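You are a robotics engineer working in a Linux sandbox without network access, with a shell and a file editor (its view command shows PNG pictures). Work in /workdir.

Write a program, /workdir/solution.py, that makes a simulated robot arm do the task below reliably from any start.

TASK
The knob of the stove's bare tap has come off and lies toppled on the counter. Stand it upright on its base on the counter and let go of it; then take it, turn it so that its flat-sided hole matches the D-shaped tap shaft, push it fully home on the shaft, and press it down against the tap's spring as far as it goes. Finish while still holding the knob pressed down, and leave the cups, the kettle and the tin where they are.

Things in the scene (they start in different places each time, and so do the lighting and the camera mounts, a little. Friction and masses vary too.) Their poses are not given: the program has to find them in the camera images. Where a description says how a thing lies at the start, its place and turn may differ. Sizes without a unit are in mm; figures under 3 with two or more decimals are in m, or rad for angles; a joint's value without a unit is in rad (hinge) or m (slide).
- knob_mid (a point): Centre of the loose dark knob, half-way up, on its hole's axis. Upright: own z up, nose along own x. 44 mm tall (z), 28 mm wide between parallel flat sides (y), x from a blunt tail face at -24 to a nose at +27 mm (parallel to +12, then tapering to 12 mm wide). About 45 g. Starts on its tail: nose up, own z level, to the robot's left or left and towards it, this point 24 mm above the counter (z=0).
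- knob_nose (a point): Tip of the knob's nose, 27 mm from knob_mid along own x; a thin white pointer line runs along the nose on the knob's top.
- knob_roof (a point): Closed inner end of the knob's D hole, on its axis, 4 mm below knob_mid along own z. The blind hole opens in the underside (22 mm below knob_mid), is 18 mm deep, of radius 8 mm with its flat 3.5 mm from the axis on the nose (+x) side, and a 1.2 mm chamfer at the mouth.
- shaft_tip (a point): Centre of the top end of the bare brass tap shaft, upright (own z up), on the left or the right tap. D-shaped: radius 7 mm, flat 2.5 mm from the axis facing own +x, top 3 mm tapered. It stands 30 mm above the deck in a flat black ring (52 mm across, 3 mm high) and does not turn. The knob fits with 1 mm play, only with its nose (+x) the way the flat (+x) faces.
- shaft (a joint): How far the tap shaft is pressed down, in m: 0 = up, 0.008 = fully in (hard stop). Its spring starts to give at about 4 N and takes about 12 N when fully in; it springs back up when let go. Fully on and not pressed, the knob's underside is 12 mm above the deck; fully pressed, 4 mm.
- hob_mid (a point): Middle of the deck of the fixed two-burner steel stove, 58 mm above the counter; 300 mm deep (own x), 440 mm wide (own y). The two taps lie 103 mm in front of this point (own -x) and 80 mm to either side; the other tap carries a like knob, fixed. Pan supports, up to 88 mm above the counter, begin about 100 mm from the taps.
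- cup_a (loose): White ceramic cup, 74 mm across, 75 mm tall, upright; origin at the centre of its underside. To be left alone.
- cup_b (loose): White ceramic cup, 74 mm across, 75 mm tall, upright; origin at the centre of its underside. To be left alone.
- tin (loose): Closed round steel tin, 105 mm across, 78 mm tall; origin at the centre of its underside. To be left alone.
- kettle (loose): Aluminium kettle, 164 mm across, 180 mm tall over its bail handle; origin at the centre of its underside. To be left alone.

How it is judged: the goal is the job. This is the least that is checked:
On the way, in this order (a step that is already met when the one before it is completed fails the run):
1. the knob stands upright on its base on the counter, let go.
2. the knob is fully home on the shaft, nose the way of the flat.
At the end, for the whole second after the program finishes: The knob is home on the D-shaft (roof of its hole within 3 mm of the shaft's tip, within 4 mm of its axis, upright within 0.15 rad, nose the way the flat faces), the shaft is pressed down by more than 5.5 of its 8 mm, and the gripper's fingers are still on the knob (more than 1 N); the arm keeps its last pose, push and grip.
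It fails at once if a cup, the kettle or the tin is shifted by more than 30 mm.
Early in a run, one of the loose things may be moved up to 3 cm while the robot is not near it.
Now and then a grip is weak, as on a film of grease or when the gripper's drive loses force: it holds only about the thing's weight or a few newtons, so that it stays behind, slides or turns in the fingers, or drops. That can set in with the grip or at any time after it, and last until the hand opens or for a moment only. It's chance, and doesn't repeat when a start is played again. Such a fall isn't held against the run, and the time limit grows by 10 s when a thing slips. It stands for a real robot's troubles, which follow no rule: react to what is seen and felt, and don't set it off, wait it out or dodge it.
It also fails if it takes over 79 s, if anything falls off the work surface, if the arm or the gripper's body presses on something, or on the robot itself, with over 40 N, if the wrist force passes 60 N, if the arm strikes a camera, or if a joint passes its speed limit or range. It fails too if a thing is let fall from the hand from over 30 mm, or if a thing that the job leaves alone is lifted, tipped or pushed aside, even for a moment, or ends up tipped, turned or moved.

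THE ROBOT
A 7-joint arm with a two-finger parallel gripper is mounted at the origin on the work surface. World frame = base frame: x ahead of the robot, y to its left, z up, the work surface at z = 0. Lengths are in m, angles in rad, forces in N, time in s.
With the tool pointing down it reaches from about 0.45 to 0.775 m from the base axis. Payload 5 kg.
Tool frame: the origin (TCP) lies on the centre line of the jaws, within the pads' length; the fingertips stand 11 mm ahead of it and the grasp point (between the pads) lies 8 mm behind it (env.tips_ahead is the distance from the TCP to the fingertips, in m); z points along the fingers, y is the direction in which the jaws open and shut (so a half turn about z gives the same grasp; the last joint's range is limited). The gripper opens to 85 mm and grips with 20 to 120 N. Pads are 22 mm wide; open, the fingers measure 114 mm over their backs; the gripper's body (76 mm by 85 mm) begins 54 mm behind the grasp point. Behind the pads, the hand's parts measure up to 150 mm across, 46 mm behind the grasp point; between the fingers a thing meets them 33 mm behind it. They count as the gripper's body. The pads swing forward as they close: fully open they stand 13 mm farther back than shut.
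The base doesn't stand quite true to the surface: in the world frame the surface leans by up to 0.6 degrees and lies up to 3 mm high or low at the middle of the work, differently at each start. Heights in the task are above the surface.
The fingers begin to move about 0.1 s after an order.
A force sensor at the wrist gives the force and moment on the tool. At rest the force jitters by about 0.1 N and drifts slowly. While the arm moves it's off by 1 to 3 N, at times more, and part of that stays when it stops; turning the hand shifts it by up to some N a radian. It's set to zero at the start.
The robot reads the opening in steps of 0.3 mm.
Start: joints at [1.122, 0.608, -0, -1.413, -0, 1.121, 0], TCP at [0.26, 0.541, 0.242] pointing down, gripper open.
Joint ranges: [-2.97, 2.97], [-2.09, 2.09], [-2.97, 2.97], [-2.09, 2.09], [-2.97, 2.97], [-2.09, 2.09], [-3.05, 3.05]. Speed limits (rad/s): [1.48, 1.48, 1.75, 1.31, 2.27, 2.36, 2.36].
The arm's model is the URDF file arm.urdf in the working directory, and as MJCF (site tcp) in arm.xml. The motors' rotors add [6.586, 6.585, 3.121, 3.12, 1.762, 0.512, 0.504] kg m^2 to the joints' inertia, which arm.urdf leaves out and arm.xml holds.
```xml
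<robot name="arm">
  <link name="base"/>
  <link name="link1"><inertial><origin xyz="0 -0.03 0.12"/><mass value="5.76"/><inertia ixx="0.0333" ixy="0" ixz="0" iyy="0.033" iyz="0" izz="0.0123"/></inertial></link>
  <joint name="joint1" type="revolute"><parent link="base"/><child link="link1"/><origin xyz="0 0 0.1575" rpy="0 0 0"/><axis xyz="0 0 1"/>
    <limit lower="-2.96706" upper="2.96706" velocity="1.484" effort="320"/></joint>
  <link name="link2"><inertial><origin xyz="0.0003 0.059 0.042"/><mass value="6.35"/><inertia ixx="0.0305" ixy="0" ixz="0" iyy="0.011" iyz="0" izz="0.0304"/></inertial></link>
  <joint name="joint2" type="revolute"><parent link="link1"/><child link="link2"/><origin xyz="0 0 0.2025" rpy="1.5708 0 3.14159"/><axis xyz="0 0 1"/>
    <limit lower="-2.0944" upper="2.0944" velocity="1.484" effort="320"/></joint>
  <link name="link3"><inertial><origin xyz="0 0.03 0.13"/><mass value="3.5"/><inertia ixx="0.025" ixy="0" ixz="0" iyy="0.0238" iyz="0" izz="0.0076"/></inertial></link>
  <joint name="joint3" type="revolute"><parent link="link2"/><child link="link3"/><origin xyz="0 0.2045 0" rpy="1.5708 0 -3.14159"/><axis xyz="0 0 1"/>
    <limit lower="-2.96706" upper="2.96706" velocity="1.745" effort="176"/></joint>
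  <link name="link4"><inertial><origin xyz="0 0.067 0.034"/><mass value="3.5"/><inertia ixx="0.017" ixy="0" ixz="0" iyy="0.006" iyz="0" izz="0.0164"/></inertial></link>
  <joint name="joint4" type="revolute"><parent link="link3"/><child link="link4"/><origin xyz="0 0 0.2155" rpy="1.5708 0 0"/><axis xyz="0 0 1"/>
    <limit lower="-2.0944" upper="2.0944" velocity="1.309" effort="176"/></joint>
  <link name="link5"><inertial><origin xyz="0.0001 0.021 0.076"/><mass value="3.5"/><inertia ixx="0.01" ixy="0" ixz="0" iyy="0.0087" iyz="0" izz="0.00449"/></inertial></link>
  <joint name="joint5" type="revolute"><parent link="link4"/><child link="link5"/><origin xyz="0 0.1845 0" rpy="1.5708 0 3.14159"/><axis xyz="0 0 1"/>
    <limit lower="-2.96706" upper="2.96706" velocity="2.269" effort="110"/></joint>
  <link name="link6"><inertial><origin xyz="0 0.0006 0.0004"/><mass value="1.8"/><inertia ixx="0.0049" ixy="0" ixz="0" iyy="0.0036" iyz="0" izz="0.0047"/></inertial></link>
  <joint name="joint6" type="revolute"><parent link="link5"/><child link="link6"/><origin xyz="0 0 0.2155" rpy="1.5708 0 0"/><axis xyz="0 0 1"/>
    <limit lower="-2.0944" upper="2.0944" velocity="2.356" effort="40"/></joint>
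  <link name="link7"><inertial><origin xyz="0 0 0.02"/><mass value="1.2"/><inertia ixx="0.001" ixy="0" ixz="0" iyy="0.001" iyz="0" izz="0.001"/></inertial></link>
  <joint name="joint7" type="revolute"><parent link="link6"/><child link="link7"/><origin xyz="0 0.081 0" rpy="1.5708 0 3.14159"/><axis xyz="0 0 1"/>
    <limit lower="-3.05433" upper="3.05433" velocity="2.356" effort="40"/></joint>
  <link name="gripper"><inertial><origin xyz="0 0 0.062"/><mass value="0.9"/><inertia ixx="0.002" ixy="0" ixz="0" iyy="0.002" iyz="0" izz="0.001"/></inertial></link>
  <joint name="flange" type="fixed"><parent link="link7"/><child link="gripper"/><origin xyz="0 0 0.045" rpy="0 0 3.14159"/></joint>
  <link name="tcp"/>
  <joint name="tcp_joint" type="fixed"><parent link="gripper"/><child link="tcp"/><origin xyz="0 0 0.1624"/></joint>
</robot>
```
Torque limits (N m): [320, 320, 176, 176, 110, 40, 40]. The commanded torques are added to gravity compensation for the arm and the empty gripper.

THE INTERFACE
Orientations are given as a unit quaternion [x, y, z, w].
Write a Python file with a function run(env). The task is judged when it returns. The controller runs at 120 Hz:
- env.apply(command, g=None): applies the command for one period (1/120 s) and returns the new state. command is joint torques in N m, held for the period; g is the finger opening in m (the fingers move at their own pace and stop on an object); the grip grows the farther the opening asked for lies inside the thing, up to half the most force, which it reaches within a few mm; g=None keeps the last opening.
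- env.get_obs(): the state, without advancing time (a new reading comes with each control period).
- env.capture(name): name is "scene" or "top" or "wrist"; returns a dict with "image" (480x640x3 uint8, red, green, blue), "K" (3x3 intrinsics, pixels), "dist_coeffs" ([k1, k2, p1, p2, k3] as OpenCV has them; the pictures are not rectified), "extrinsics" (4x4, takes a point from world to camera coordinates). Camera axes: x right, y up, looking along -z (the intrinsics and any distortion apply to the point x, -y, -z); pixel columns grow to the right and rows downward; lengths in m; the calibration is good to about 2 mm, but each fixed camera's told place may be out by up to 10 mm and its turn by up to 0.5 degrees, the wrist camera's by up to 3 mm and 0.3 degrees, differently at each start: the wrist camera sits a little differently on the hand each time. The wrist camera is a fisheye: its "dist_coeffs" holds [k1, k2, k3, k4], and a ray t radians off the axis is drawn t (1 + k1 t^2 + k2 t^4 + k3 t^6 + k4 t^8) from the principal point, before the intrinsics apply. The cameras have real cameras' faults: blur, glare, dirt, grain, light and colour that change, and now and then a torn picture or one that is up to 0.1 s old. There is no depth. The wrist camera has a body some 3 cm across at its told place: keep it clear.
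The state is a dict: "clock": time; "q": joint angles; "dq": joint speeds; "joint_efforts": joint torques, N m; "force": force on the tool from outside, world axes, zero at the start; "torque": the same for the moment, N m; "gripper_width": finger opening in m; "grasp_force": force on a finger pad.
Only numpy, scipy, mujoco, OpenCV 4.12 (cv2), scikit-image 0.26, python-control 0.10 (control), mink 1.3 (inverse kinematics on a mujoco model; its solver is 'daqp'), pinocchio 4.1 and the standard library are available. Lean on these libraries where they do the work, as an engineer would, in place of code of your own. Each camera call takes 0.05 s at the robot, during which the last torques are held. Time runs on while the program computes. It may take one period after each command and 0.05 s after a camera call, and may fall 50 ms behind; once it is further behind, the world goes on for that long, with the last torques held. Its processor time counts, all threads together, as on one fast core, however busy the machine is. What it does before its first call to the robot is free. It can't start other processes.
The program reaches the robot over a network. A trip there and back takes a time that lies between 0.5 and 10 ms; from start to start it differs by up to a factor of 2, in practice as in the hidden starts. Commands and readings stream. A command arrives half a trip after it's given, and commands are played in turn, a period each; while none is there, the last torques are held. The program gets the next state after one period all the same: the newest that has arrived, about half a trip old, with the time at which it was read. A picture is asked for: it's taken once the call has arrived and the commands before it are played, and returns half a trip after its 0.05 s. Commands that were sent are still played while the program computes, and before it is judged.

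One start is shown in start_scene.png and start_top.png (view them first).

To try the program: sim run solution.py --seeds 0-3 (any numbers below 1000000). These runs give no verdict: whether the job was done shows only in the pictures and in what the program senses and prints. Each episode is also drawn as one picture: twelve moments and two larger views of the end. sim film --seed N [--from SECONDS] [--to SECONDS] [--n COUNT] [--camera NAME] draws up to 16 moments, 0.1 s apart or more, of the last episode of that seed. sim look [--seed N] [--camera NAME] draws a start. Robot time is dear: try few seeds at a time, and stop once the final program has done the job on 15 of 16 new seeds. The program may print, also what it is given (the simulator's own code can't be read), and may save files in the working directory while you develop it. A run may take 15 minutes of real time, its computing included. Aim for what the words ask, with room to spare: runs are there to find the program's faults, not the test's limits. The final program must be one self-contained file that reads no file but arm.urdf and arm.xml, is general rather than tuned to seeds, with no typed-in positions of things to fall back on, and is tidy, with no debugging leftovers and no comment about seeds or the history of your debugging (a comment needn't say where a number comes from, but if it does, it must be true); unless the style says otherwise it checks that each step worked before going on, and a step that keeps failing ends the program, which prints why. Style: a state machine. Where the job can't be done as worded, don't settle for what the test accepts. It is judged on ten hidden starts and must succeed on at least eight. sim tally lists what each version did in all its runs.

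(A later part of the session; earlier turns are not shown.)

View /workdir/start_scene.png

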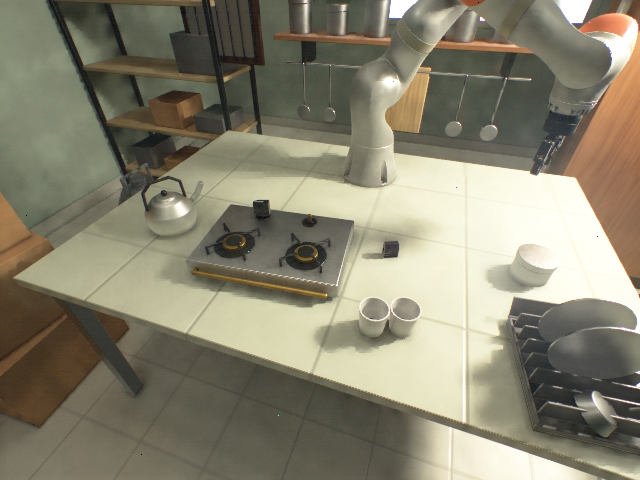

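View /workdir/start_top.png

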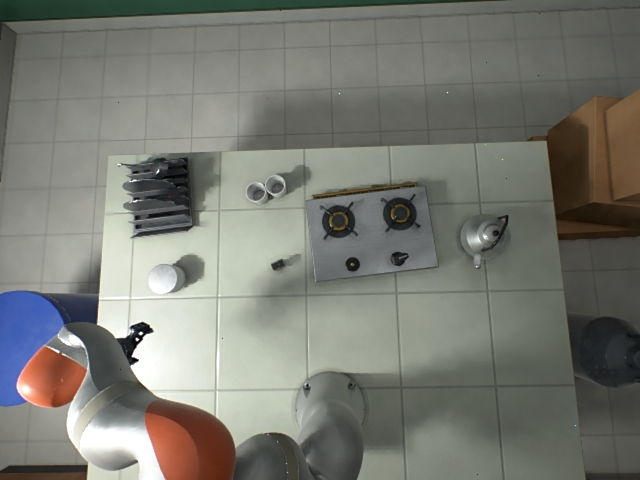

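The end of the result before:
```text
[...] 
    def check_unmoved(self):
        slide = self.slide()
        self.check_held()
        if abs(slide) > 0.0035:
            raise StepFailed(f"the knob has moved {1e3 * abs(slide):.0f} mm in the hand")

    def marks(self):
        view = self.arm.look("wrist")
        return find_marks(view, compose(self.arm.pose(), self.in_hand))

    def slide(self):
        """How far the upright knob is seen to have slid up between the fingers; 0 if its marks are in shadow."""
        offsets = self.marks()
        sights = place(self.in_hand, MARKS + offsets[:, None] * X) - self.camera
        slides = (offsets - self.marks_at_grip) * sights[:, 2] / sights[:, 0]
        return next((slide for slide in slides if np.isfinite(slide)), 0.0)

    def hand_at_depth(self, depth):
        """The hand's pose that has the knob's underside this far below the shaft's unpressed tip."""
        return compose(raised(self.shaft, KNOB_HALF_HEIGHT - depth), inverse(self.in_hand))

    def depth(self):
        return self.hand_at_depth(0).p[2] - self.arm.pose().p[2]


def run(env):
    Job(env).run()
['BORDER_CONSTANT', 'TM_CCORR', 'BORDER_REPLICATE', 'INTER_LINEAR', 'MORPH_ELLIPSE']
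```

```bash
cd /workdir; python - <<'E'
import sys;sys.path.insert(0,'/tmp')
from ed import Ed
r=Ed()
r('''def pointer_outline(view, knob):
    return along(place(knob, POINTER), 0.0007)
''','''def upright_outline(view, knob):
    """The silhouette and the edges of the white line."""
    return tuple(map(np.vstack, zip(knob_outline(view, knob), along(place(knob, POINTER), 0.0007))))
''')
r.cut("            self.knob, _ = fit_outline(","        if on_counter:","""            self.knob, _ = fit_outline(views, upright_outline, self.knob, [0.002, 0.002, 0.002, 0.1],
                                       (4, 3, 2), self.tick)
""")
r("self.floor_at(now.p) + 0.07","self.floor_at(now.p) + 0.09")
r("""    def grasp(self, grip):
""","""    def grasp(self, grip):
        \"\"\"Come straight down on the knob and close the fingers on it.\"\"\"
""")
r.save()
E
cat > /tmp/f.sh <<'E'
sim run solution.py --seeds $1 | grep -v ' s  \(survey\|measure_tap\|search_knob\|fit_on_shaft\|carry\)$'
E
cd /workdir; bash /tmp/f.sh 100-103
```

```text
seed 100: ran (31.8 s, 0.16 s of it while the program computed)
  peaks (forces smoothed over 0.04 s; joint_speed as a share of its limit): {'wrist_N': 27.71, 'joint_speed': 0.78}
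  printed:
      7.6 s  measure_knob
     11.1 s  roll
     18.5 s  measure_knob
     22.2 s  take
     28.6 s  press
             knob 25.8 of 26 mm down, slid -0.5 mm, 21.8 N felt, grip 62 N
     30.5 s  done: the knob is home and held pressed down
seed 101: ran (33.22 s, 0.22 s of it while the program computed)
  peaks (forces smoothed over 0.04 s; joint_speed as a share of its limit): {'wrist_N': 27.9, 'joint_speed': 0.78}
  printed:
      7.9 s  measure_knob
     11.7 s  roll
     19.2 s  measure_knob
     23.0 s  take
     30.0 s  press
             knob 26.0 of 26 mm down, slid -0.5 mm, 22.5 N felt, grip 62 N
     31.9 s  done: the knob is home and held pressed down
seed 102: ran (32.92 s, 0.21 s of it while the program computed)
  peaks (forces smoothed over 0.04 s; joint_speed as a share of its limit): {'wrist_N': 27.77, 'joint_speed': 0.77}
  printed:
      7.9 s  measure_knob
     11.6 s  roll
     19.3 s  measure_knob
     22.9 s  take
     29.7 s  press
             knob 25.0 of 26 mm down, slid 0.8 mm, 21.9 N felt, grip 62 N
     31.6 s  done: the knob is home and held pressed down
seed 103: ran (31.67 s, 0.16 s of it while the program computed)
  peaks (forces smoothed over 0.04 s; joint_speed as a share of its limit): {'wrist_N': 27.42, 'joint_speed': 0.78}
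  printed:
      7.6 s  measure_knob
     11.0 s  roll
     18.4 s  measure_knob
     22.0 s  take
     28.5 s  press
             knob 25.3 of 26 mm down, slid 0.3 mm, 22.5 N felt, grip 62 N
     30.4 s  done: the knob is home and held pressed down
seed 100 drawn, picture: /workdir/pics/film_82_100.png
seed 101 drawn, picture: /workdir/pics/film_82_101.png
seed 102 drawn, picture: /workdir/pics/film_82_102.png
seed 103 drawn, picture: /workdir/pics/film_82_103.png
4 run
```

View /workdir/pics/film_82_101.png

```bash
cd /workdir; bash /tmp/f.sh 104-109
```

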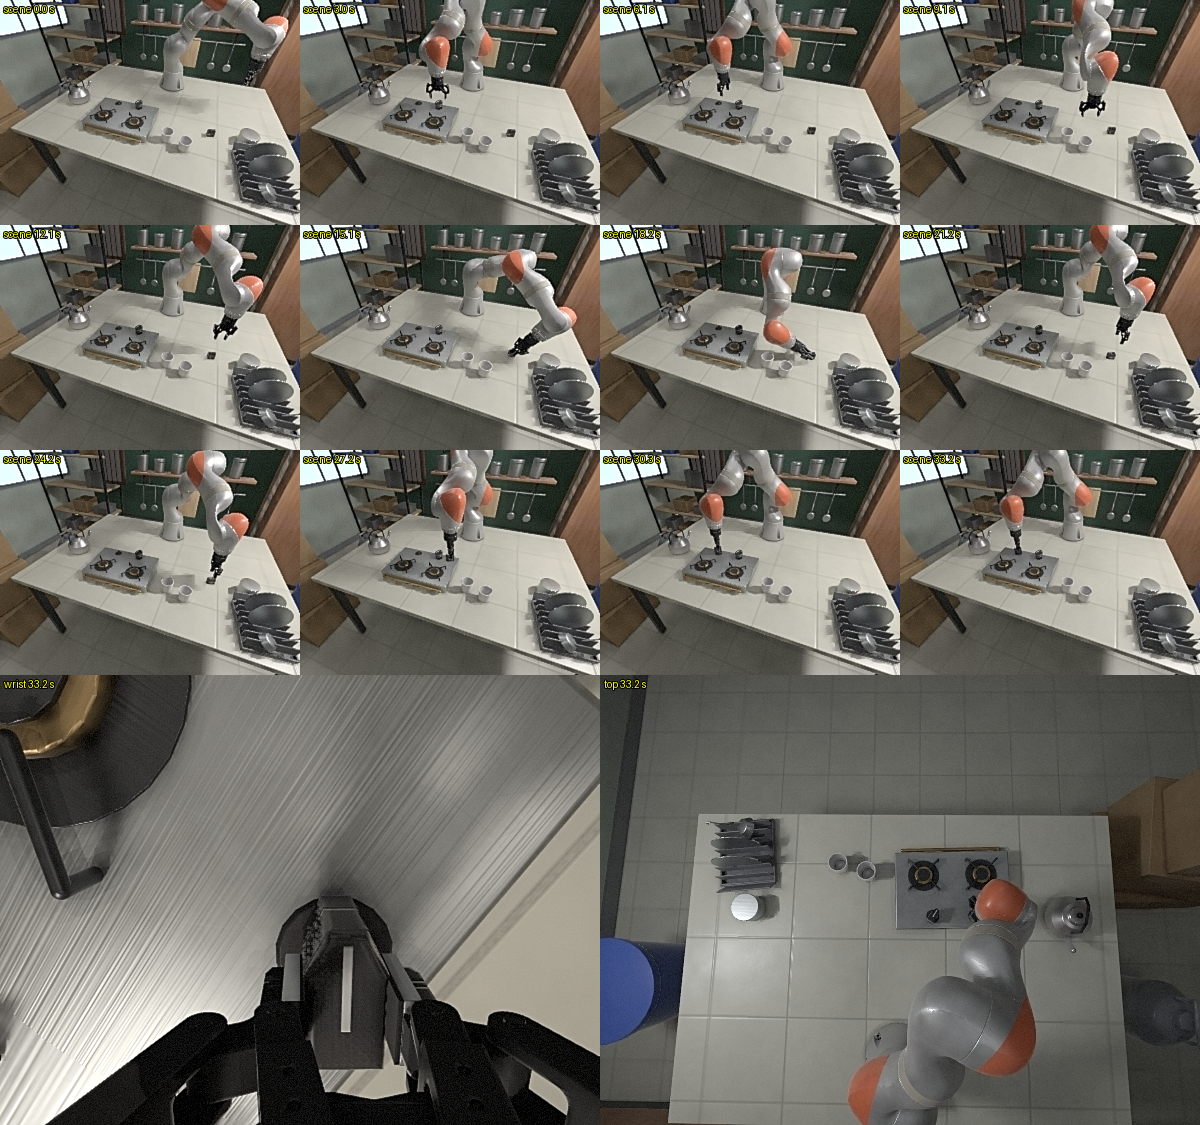

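```text
seed 104: ran (32.52 s, 0.12 s of it while the program computed)
  peaks (forces smoothed over 0.04 s; joint_speed as a share of its limit): {'wrist_N': 27.68, 'joint_speed': 0.78}
  printed:
      7.5 s  measure_knob
     11.2 s  roll
     19.1 s  measure_knob
     22.9 s  take
     29.3 s  press
             knob 25.6 of 26 mm down, slid -0.3 mm, 22.4 N felt, grip 62 N
     31.2 s  done: the knob is home and held pressed down
seed 105: ran (32.57 s, 0.06 s of it while the program computed)
  peaks (forces smoothed over 0.04 s; joint_speed as a share of its limit): {'wrist_N': 28.04, 'joint_speed': 0.78}
  printed:
      7.8 s  measure_knob
     11.4 s  roll
     19.2 s  measure_knob
     22.7 s  take
     29.3 s  press
             knob 25.8 of 26 mm down, slid 0.3 mm, 22.3 N felt, grip 62 N
     31.3 s  done: the knob is home and held pressed down
seed 106: ran (34.67 s, 0.12 s of it while the program computed)
  peaks (forces smoothed over 0.04 s; joint_speed as a share of its limit): {'wrist_N': 28.52, 'joint_speed': 0.78}
  printed:
      7.7 s  measure_knob
     11.3 s  roll
     18.9 s  measure_knob
     22.5 s  take
     29.1 s  press
             knob 25.8 of 26 mm down, slid 4.6 mm, 10.6 N felt, grip 66 N
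             failed: the knob is on the shaft, but not held fully down
     30.7 s  regrip
     31.8 s  press
             knob 26.0 of 26 mm down, slid -0.0 mm, 19.6 N felt, grip 65 N
     33.4 s  done: the knob is home and held pressed down
seed 107: ran (33.52 s, 0.11 s of it while the program computed)
  peaks (forces smoothed over 0.04 s; joint_speed as a share of its limit): {'wrist_N': 27.82, 'joint_speed': 0.78}
  printed:
      7.9 s  measure_knob
     11.5 s  roll
     19.5 s  measure_knob
     23.3 s  take
     30.3 s  press
             knob 24.9 of 26 mm down, slid 0.7 mm, 22.1 N felt, grip 62 N
     32.2 s  done: the knob is home and held pressed down
seed 108: ran (33.42 s, 0.07 s of it while the program computed)
  peaks (forces smoothed over 0.04 s; joint_speed as a share of its limit): {'wrist_N': 27.8, 'joint_speed': 0.78}
  printed:
      7.8 s  measure_knob
     11.4 s  roll
     19.3 s  measure_knob
     23.2 s  take
     30.3 s  press
             knob 24.7 of 26 mm down, slid -0.0 mm, 22.0 N felt, grip 62 N
     32.1 s  done: the knob is home and held pressed down
seed 109: ran (31.79 s, 0.16 s of it while the program computed)
  peaks (forces smoothed over 0.04 s; joint_speed as a share of its limit): {'wrist_N': 27.46, 'joint_speed': 0.78}
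  printed:
      7.6 s  measure_knob
     11.1 s  roll
     18.5 s  measure_knob
     22.2 s  take
     28.6 s  press
             knob 25.6 of 26 mm down, slid -0.2 mm, 22.3 N felt, grip 62 N
     30.5 s  done: the knob is home and held pressed down
seed 104 drawn, picture: /workdir/pics/film_88_104.png
seed 105 drawn, picture: /workdir/pics/film_88_105.png
seed 106 drawn, picture: /workdir/pics/film_88_106.png
seed 107 drawn, picture: /workdir/pics/film_88_107.png
seed 108 drawn, picture: /workdir/pics/film_88_108.png
seed 109 drawn, picture: /workdir/pics/film_88_109.png
6 run
```

```bash
cd /workdir; bash /tmp/f.sh 110-115; python - <<'E'
import cv2,glob,numpy as np
A=[];B=[]
for s in range(100,116):
    im=cv2.imread(glob.glob(f'pics/film_*_{s}.png')[-1]);a=im[0:225,0:300];b=im[450:675,900:1200]
    d=cv2.absdiff(a,b);A.append(cv2.resize(np.clip(a*0.35+d*3.0,0,255).astype('u1')[60:200,40:300],None,fx=1.85,fy=1.85));B.append(im[850:1110,170:480])
cv2.imwrite('/tmp/T.png',np.vstack([np.hstack(A[i:i+4]) for i in range(0,16,4)]));cv2.imwrite('/tmp/W.png',np.vstack([np.hstack(B[i:i+4]) for i in range(0,16,4)]))
E
sim film --seed 109 --from 30.4 --to 31.8 --n 4 --camera wrist; sim tally solution.py
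```

View /tmp/T.png

View /tmp/W.png

```text
seed 110: ran (32.27 s, 0.11 s of it while the program computed)
  peaks (forces smoothed over 0.04 s; joint_speed as a share of its limit): {'wrist_N': 27.24, 'joint_speed': 0.78}
  printed:
      7.6 s  measure_knob
     11.1 s  roll
     18.6 s  measure_knob
     22.4 s  take
     29.1 s  press
             knob 25.8 of 26 mm down, slid -0.0 mm, 21.6 N felt, grip 62 N
     31.0 s  done: the knob is home and held pressed down
seed 111: ran (32.29 s, 0.21 s of it while the program computed)
  peaks (forces smoothed over 0.04 s; joint_speed as a share of its limit): {'wrist_N': 27.46, 'joint_speed': 0.78}
  printed:
      7.8 s  measure_knob
     11.3 s  roll
     19.0 s  measure_knob
     22.6 s  take
     29.2 s  press
             knob 25.1 of 26 mm down, slid -2.3 mm, 22.2 N felt, grip 68 N
     31.0 s  done: the knob is home and held pressed down
seed 112: ran (42.55 s, 0.25 s of it while the program computed)
  peaks (forces smoothed over 0.04 s; joint_speed as a share of its limit): {'wrist_N': 27.88, 'joint_speed': 0.78}
  printed:
      7.5 s  measure_knob
     11.0 s  shift
     16.5 s  measure_knob
     19.3 s  roll
     27.1 s  measure_knob
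     30.7 s  take
     37.0 s  press
             knob 25.0 of 26 mm down, slid 5.5 mm, 11.0 N felt, grip 66 N
             failed: the knob is on the shaft, but not held fully down
     38.5 s  regrip
     39.7 s  press
             knob 23.1 of 26 mm down, slid 2.9 mm, 18.9 N felt, grip 64 N
     41.2 s  done: the knob is home and held pressed down
seed 113: ran (42.88 s, 0.2 s of it while the program computed)
  peaks (forces smoothed over 0.04 s; joint_speed as a share of its limit): {'wrist_N': 27.92, 'joint_speed': 0.78}
  printed:
      8.0 s  measure_knob
     11.7 s  shift
     18.4 s  measure_knob
     21.7 s  roll
     29.4 s  measure_knob
     33.0 s  take
     39.7 s  press
             knob 25.6 of 26 mm down, slid 0.5 mm, 22.3 N felt, grip 62 N
     41.6 s  done: the knob is home and held pressed down
seed 114: ran (40.03 s, 0.2 s of it while the program computed)
  peaks (forces smoothed over 0.04 s; joint_speed as a share of its limit): {'wrist_N': 27.6, 'joint_speed': 0.78}
  printed:
      7.8 s  measure_knob
     11.4 s  roll
     19.3 s  measure_knob
     22.8 s  take
             failed: the grip is weak
     25.4 s  put_back
     27.4 s  measure_knob
     30.4 s  take
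     36.8 s  press
             knob 26.3 of 26 mm down, slid -0.0 mm, 22.0 N felt, grip 62 N
     38.7 s  done: the knob is home and held pressed down
seed 115: ran (32.72 s, 0.11 s of it while the program computed)
  peaks (forces smoothed over 0.04 s; joint_speed as a share of its limit): {'wrist_N': 27.91, 'joint_speed': 0.78}
  printed:
      7.9 s  measure_knob
     11.6 s  roll
     19.3 s  measure_knob
     22.9 s  take
     29.5 s  press
             knob 24.9 of 26 mm down, slid 1.0 mm, 22.5 N felt, grip 62 N
     31.4 s  done: the knob is home and held pressed down
seed 110 drawn, picture: /workdir/pics/film_94_110.png
seed 111 drawn, picture: /workdir/pics/film_94_111.png
seed 112 drawn, picture: /workdir/pics/film_94_112.png
seed 113 drawn, picture: /workdir/pics/film_94_113.png
seed 114 drawn, picture: /workdir/pics/film_94_114.png
seed 115 drawn, picture: /workdir/pics/film_94_115.png
6 run
picture: /workdir/pics/part_0_109.png
versions 1-9: 61 runs
version 10, dev.py: 4 runs, on seeds 5-8; peak wrist force 30 N, highest fall 0 mm, largest shift of a thing to be left alone 112 mm
version 11, dev.py: 4 runs, on seeds 6,20,36,38; peak wrist force 28 N, highest fall 0 mm, largest shift of a thing to be left alone 0 mm
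version 12, dev.py: 1 runs, on seeds 6; peak wrist force 28 N, highest fall 28 mm, largest shift of a thing to be left alone 0 mm
version 13, dev.py: 1 runs, on seeds 38; peak wrist force 28 N, highest fall 23 mm, largest shift of a thing to be left alone 0 mm
version 14, dev.py: 1 runs, on seeds 9; peak wrist force 27 N, highest fall 26 mm, largest shift of a thing to be left alone 0 mm
version 15, dev.py: 1 runs, on seeds 10; peak wrist force 19 N, highest fall 44 mm, largest shift of a thing to be left alone 0 mm
version 16, dev.py: 1 runs, on seeds 11; peak wrist force 27 N, highest fall 44 mm, largest shift of a thing to be left alone 0 mm
version 17, dev.py: 1 runs, on seeds 10; peak wrist force 28 N, highest fall 58 mm, largest shift of a thing to be left alone 0 mm
version 18, dev.py: 1 runs, on seeds 12; peak wrist force 28 N, highest fall 53 mm, largest shift of a thing to be left alone 0 mm
version 19, dev.py: 1 runs, on seeds 13; peak wrist force 28 N, highest fall 0 mm, largest shift of a thing to be left alone 0 mm
version 20, dev.py: 1 runs, on seeds 14; peak wrist force 28 N, highest fall 0 mm, largest shift of a thing to be left alone 0 mm
version 21, solution.py as it stands: 16 runs, on seeds 100-115; peak wrist force 28 N, highest fall 9 mm, largest shift of a thing to be left alone 0 mm
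```

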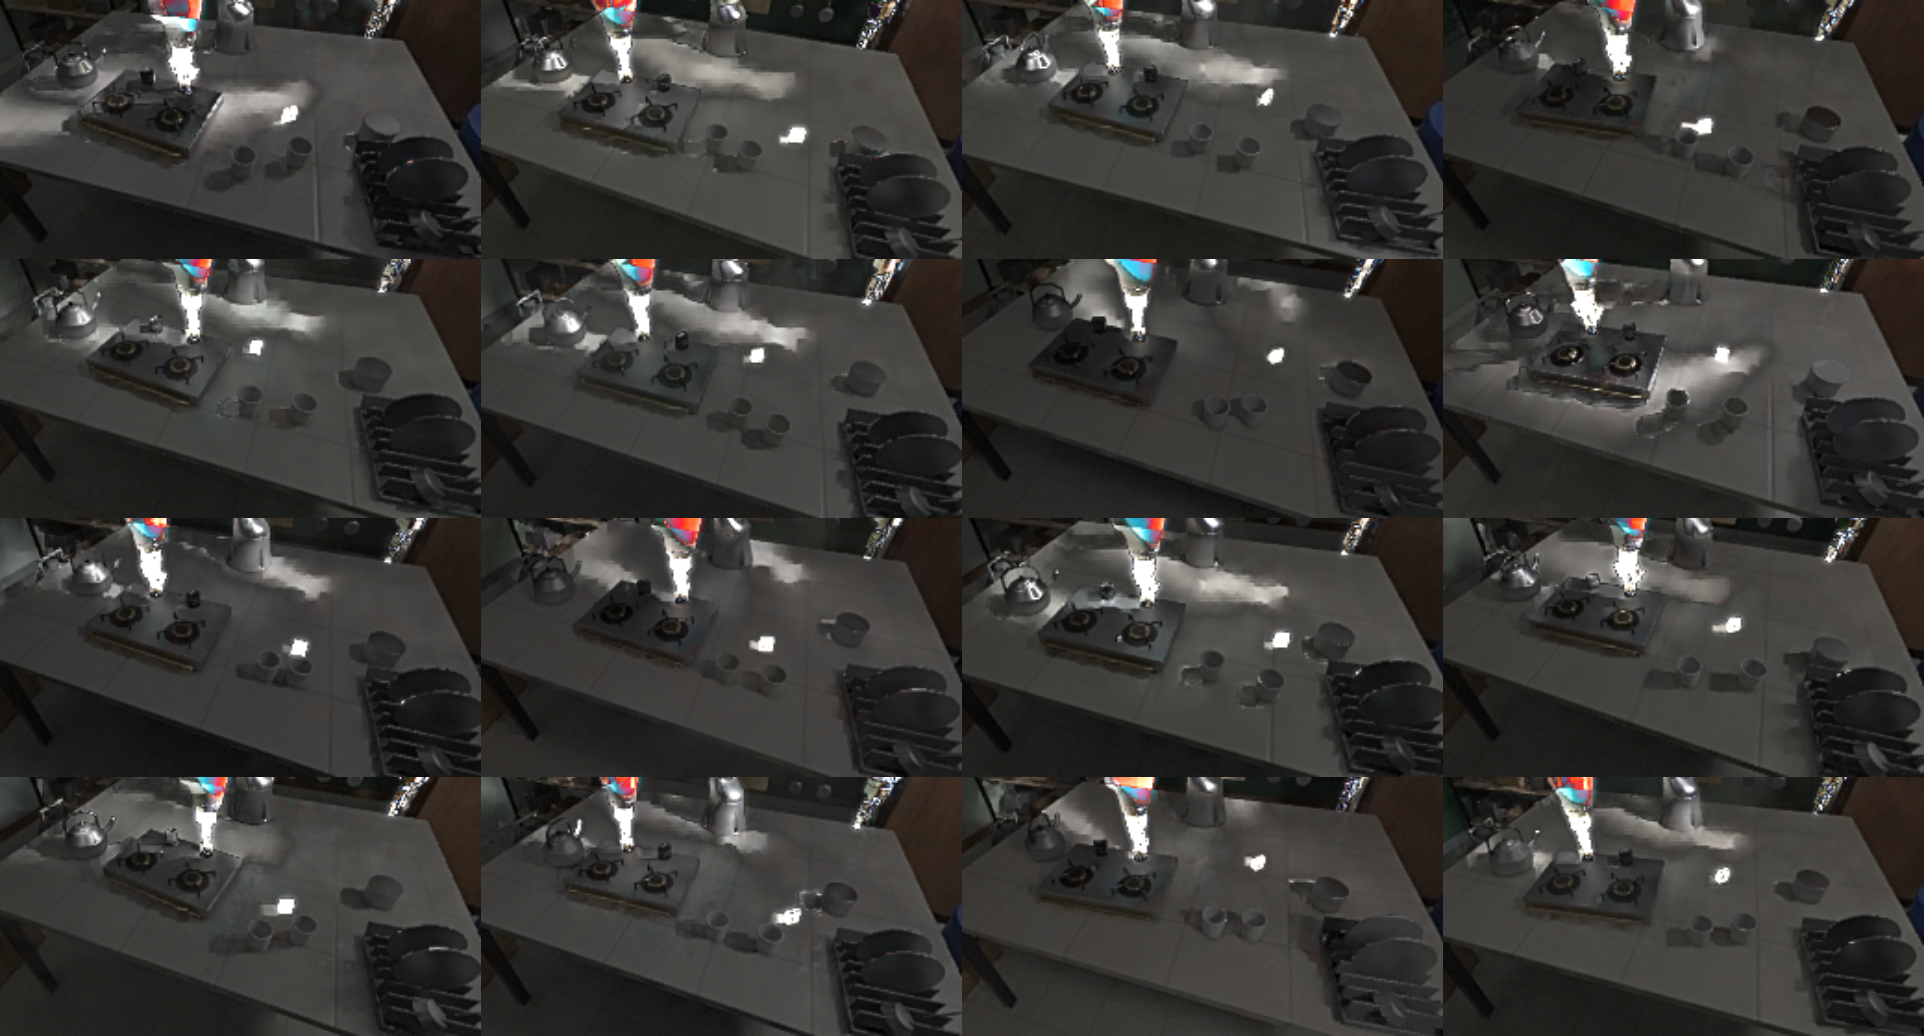

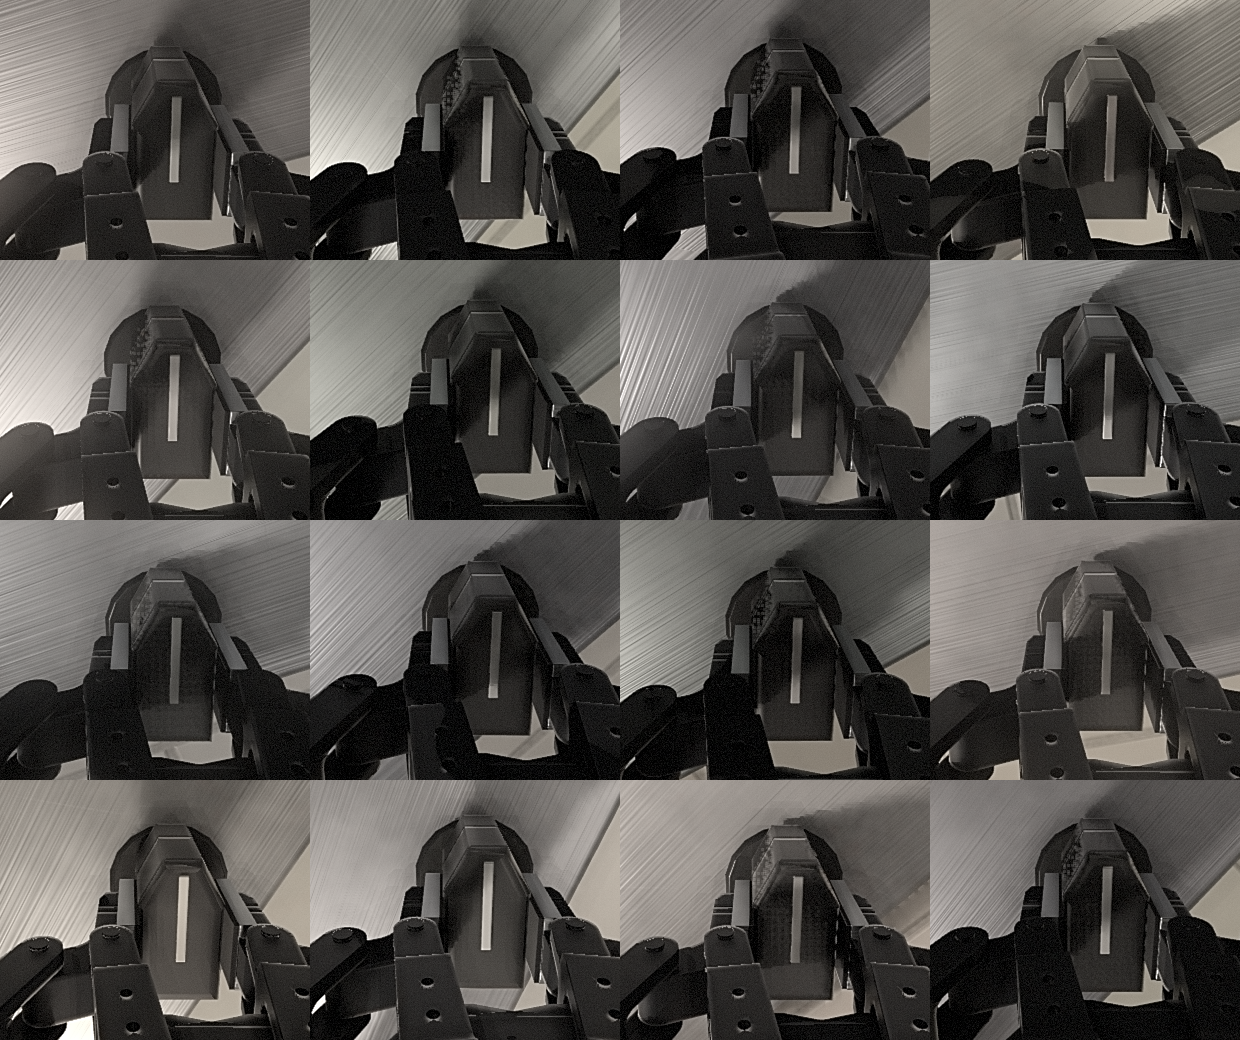

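View /workdir/pics/film_31_6.png

View /workdir/pics/part_0_109.png

```bash
cd /workdir; sim tally; sim tally dev.py | head -12
```

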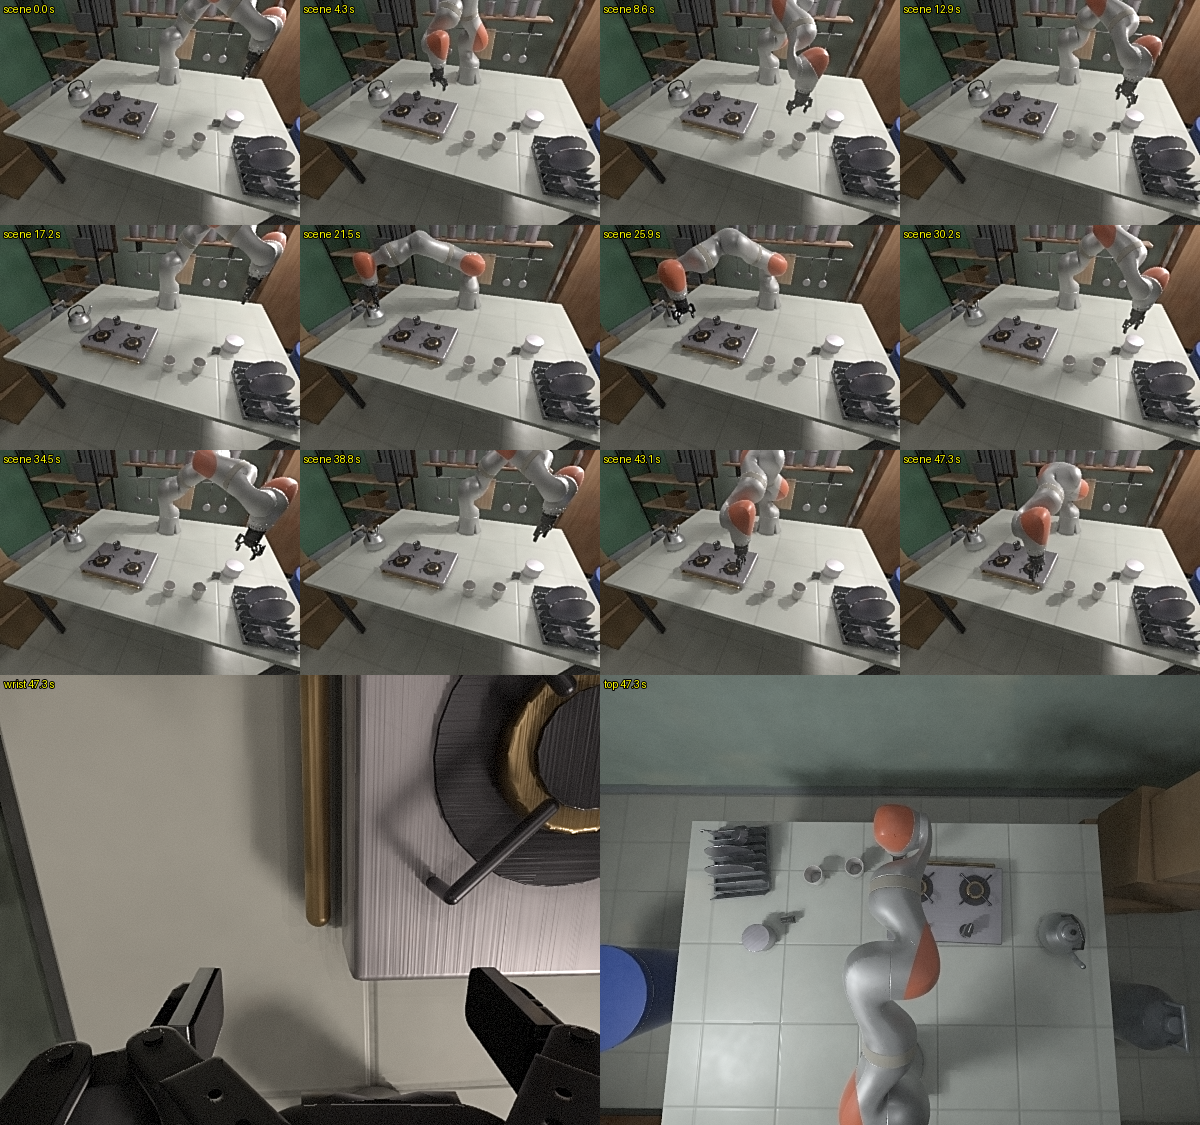

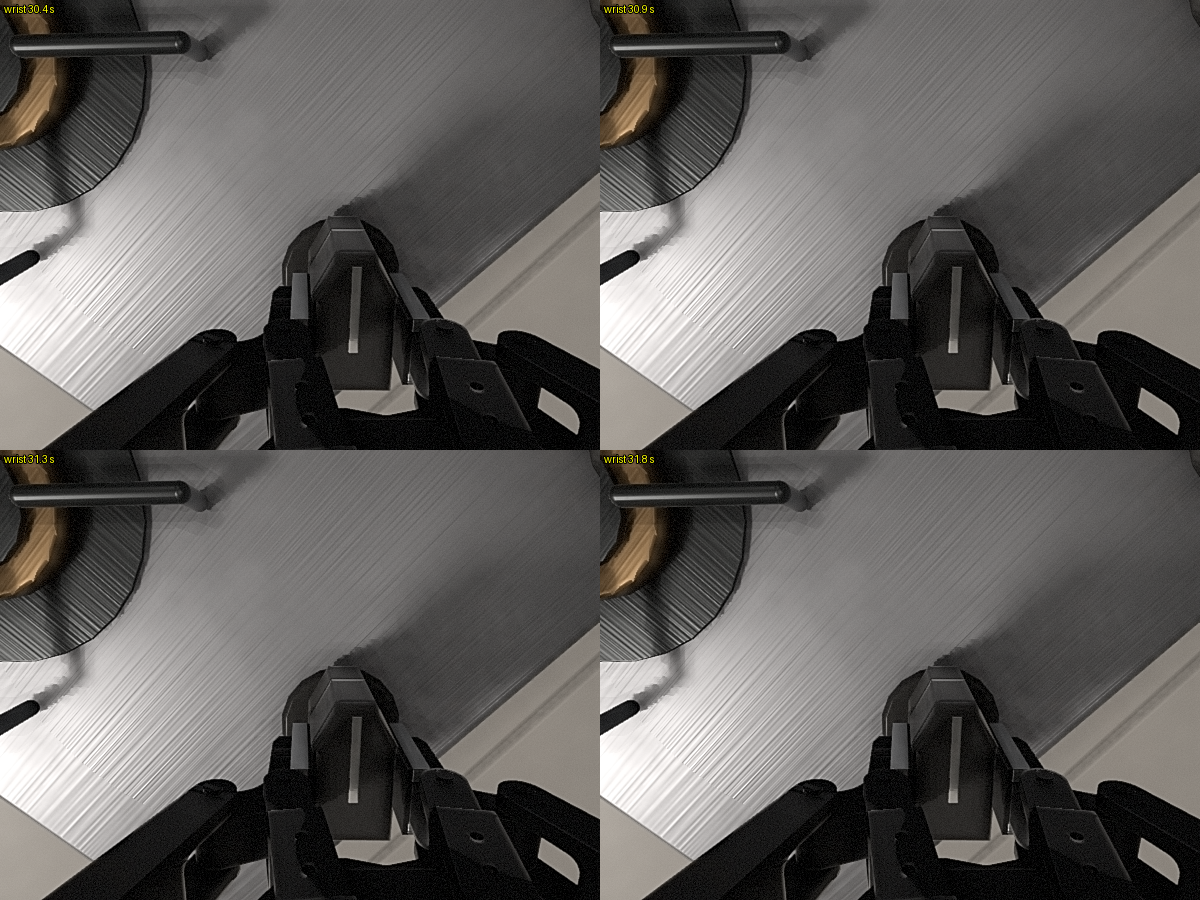

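```text
versions 1-9: 61 runs
version 10, dev.py: 4 runs, on seeds 5-8; peak wrist force 30 N, highest fall 0 mm, largest shift of a thing to be left alone 112 mm
version 11, dev.py: 4 runs, on seeds 6,20,36,38; peak wrist force 28 N, highest fall 0 mm, largest shift of a thing to be left alone 0 mm
version 12, dev.py: 1 runs, on seeds 6; peak wrist force 28 N, highest fall 28 mm, largest shift of a thing to be left alone 0 mm
version 13, dev.py: 1 runs, on seeds 38; peak wrist force 28 N, highest fall 23 mm, largest shift of a thing to be left alone 0 mm
version 14, dev.py: 1 runs, on seeds 9; peak wrist force 27 N, highest fall 26 mm, largest shift of a thing to be left alone 0 mm
version 15, dev.py: 1 runs, on seeds 10; peak wrist force 19 N, highest fall 44 mm, largest shift of a thing to be left alone 0 mm
version 16, dev.py: 1 runs, on seeds 11; peak wrist force 27 N, highest fall 44 mm, largest shift of a thing to be left alone 0 mm
version 17, dev.py: 1 runs, on seeds 10; peak wrist force 28 N, highest fall 58 mm, largest shift of a thing to be left alone 0 mm
version 18, dev.py: 1 runs, on seeds 12; peak wrist force 28 N, highest fall 53 mm, largest shift of a thing to be left alone 0 mm
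version 19, dev.py: 1 runs, on seeds 13; peak wrist force 28 N, highest fall 0 mm, largest shift of a thing to be left alone 0 mm
version 20, dev.py: 1 runs, on seeds 14; peak wrist force 28 N, highest fall 0 mm, largest shift of a thing to be left alone 0 mm
version 21, solution.py as it stands: 16 runs, on seeds 100-115; peak wrist force 28 N, highest fall 9 mm, largest shift of a thing to be left alone 0 mm
versions 1-9: 61 runs
version 10, dev.py: 4 runs, on seeds 5-8; peak wrist force 30 N, highest fall 0 mm, largest shift of a thing to be left alone 112 mm
version 11, dev.py: 4 runs, on seeds 6,20,36,38; peak wrist force 28 N, highest fall 0 mm, largest shift of a thing to be left alone 0 mm
version 12, dev.py: 1 runs, on seeds 6; peak wrist force 28 N, highest fall 28 mm, largest shift of a thing to be left alone 0 mm
version 13, dev.py: 1 runs, on seeds 38; peak wrist force 28 N, highest fall 23 mm, largest shift of a thing to be left alone 0 mm
version 14, dev.py: 1 runs, on seeds 9; peak wrist force 27 N, highest fall 26 mm, largest shift of a thing to be left alone 0 mm
version 15, dev.py: 1 runs, on seeds 10; peak wrist force 19 N, highest fall 44 mm, largest shift of a thing to be left alone 0 mm
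version 16, dev.py: 1 runs, on seeds 11; peak wrist force 27 N, highest fall 44 mm, largest shift of a thing to be left alone 0 mm
version 17, dev.py: 1 runs, on seeds 10; peak wrist force 28 N, highest fall 58 mm, largest shift of a thing to be left alone 0 mm
version 18, dev.py: 1 runs, on seeds 12; peak wrist force 28 N, highest fall 53 mm, largest shift of a thing to be left alone 0 mm
version 19, dev.py: 1 runs, on seeds 13; peak wrist force 28 N, highest fall 0 mm, largest shift of a thing to be left alone 0 mm
version 20, dev.py as it stands: 1 runs, on seeds 14; peak wrist force 28 N, highest fall 0 mm, largest shift of a thing to be left alone 0 mm
```

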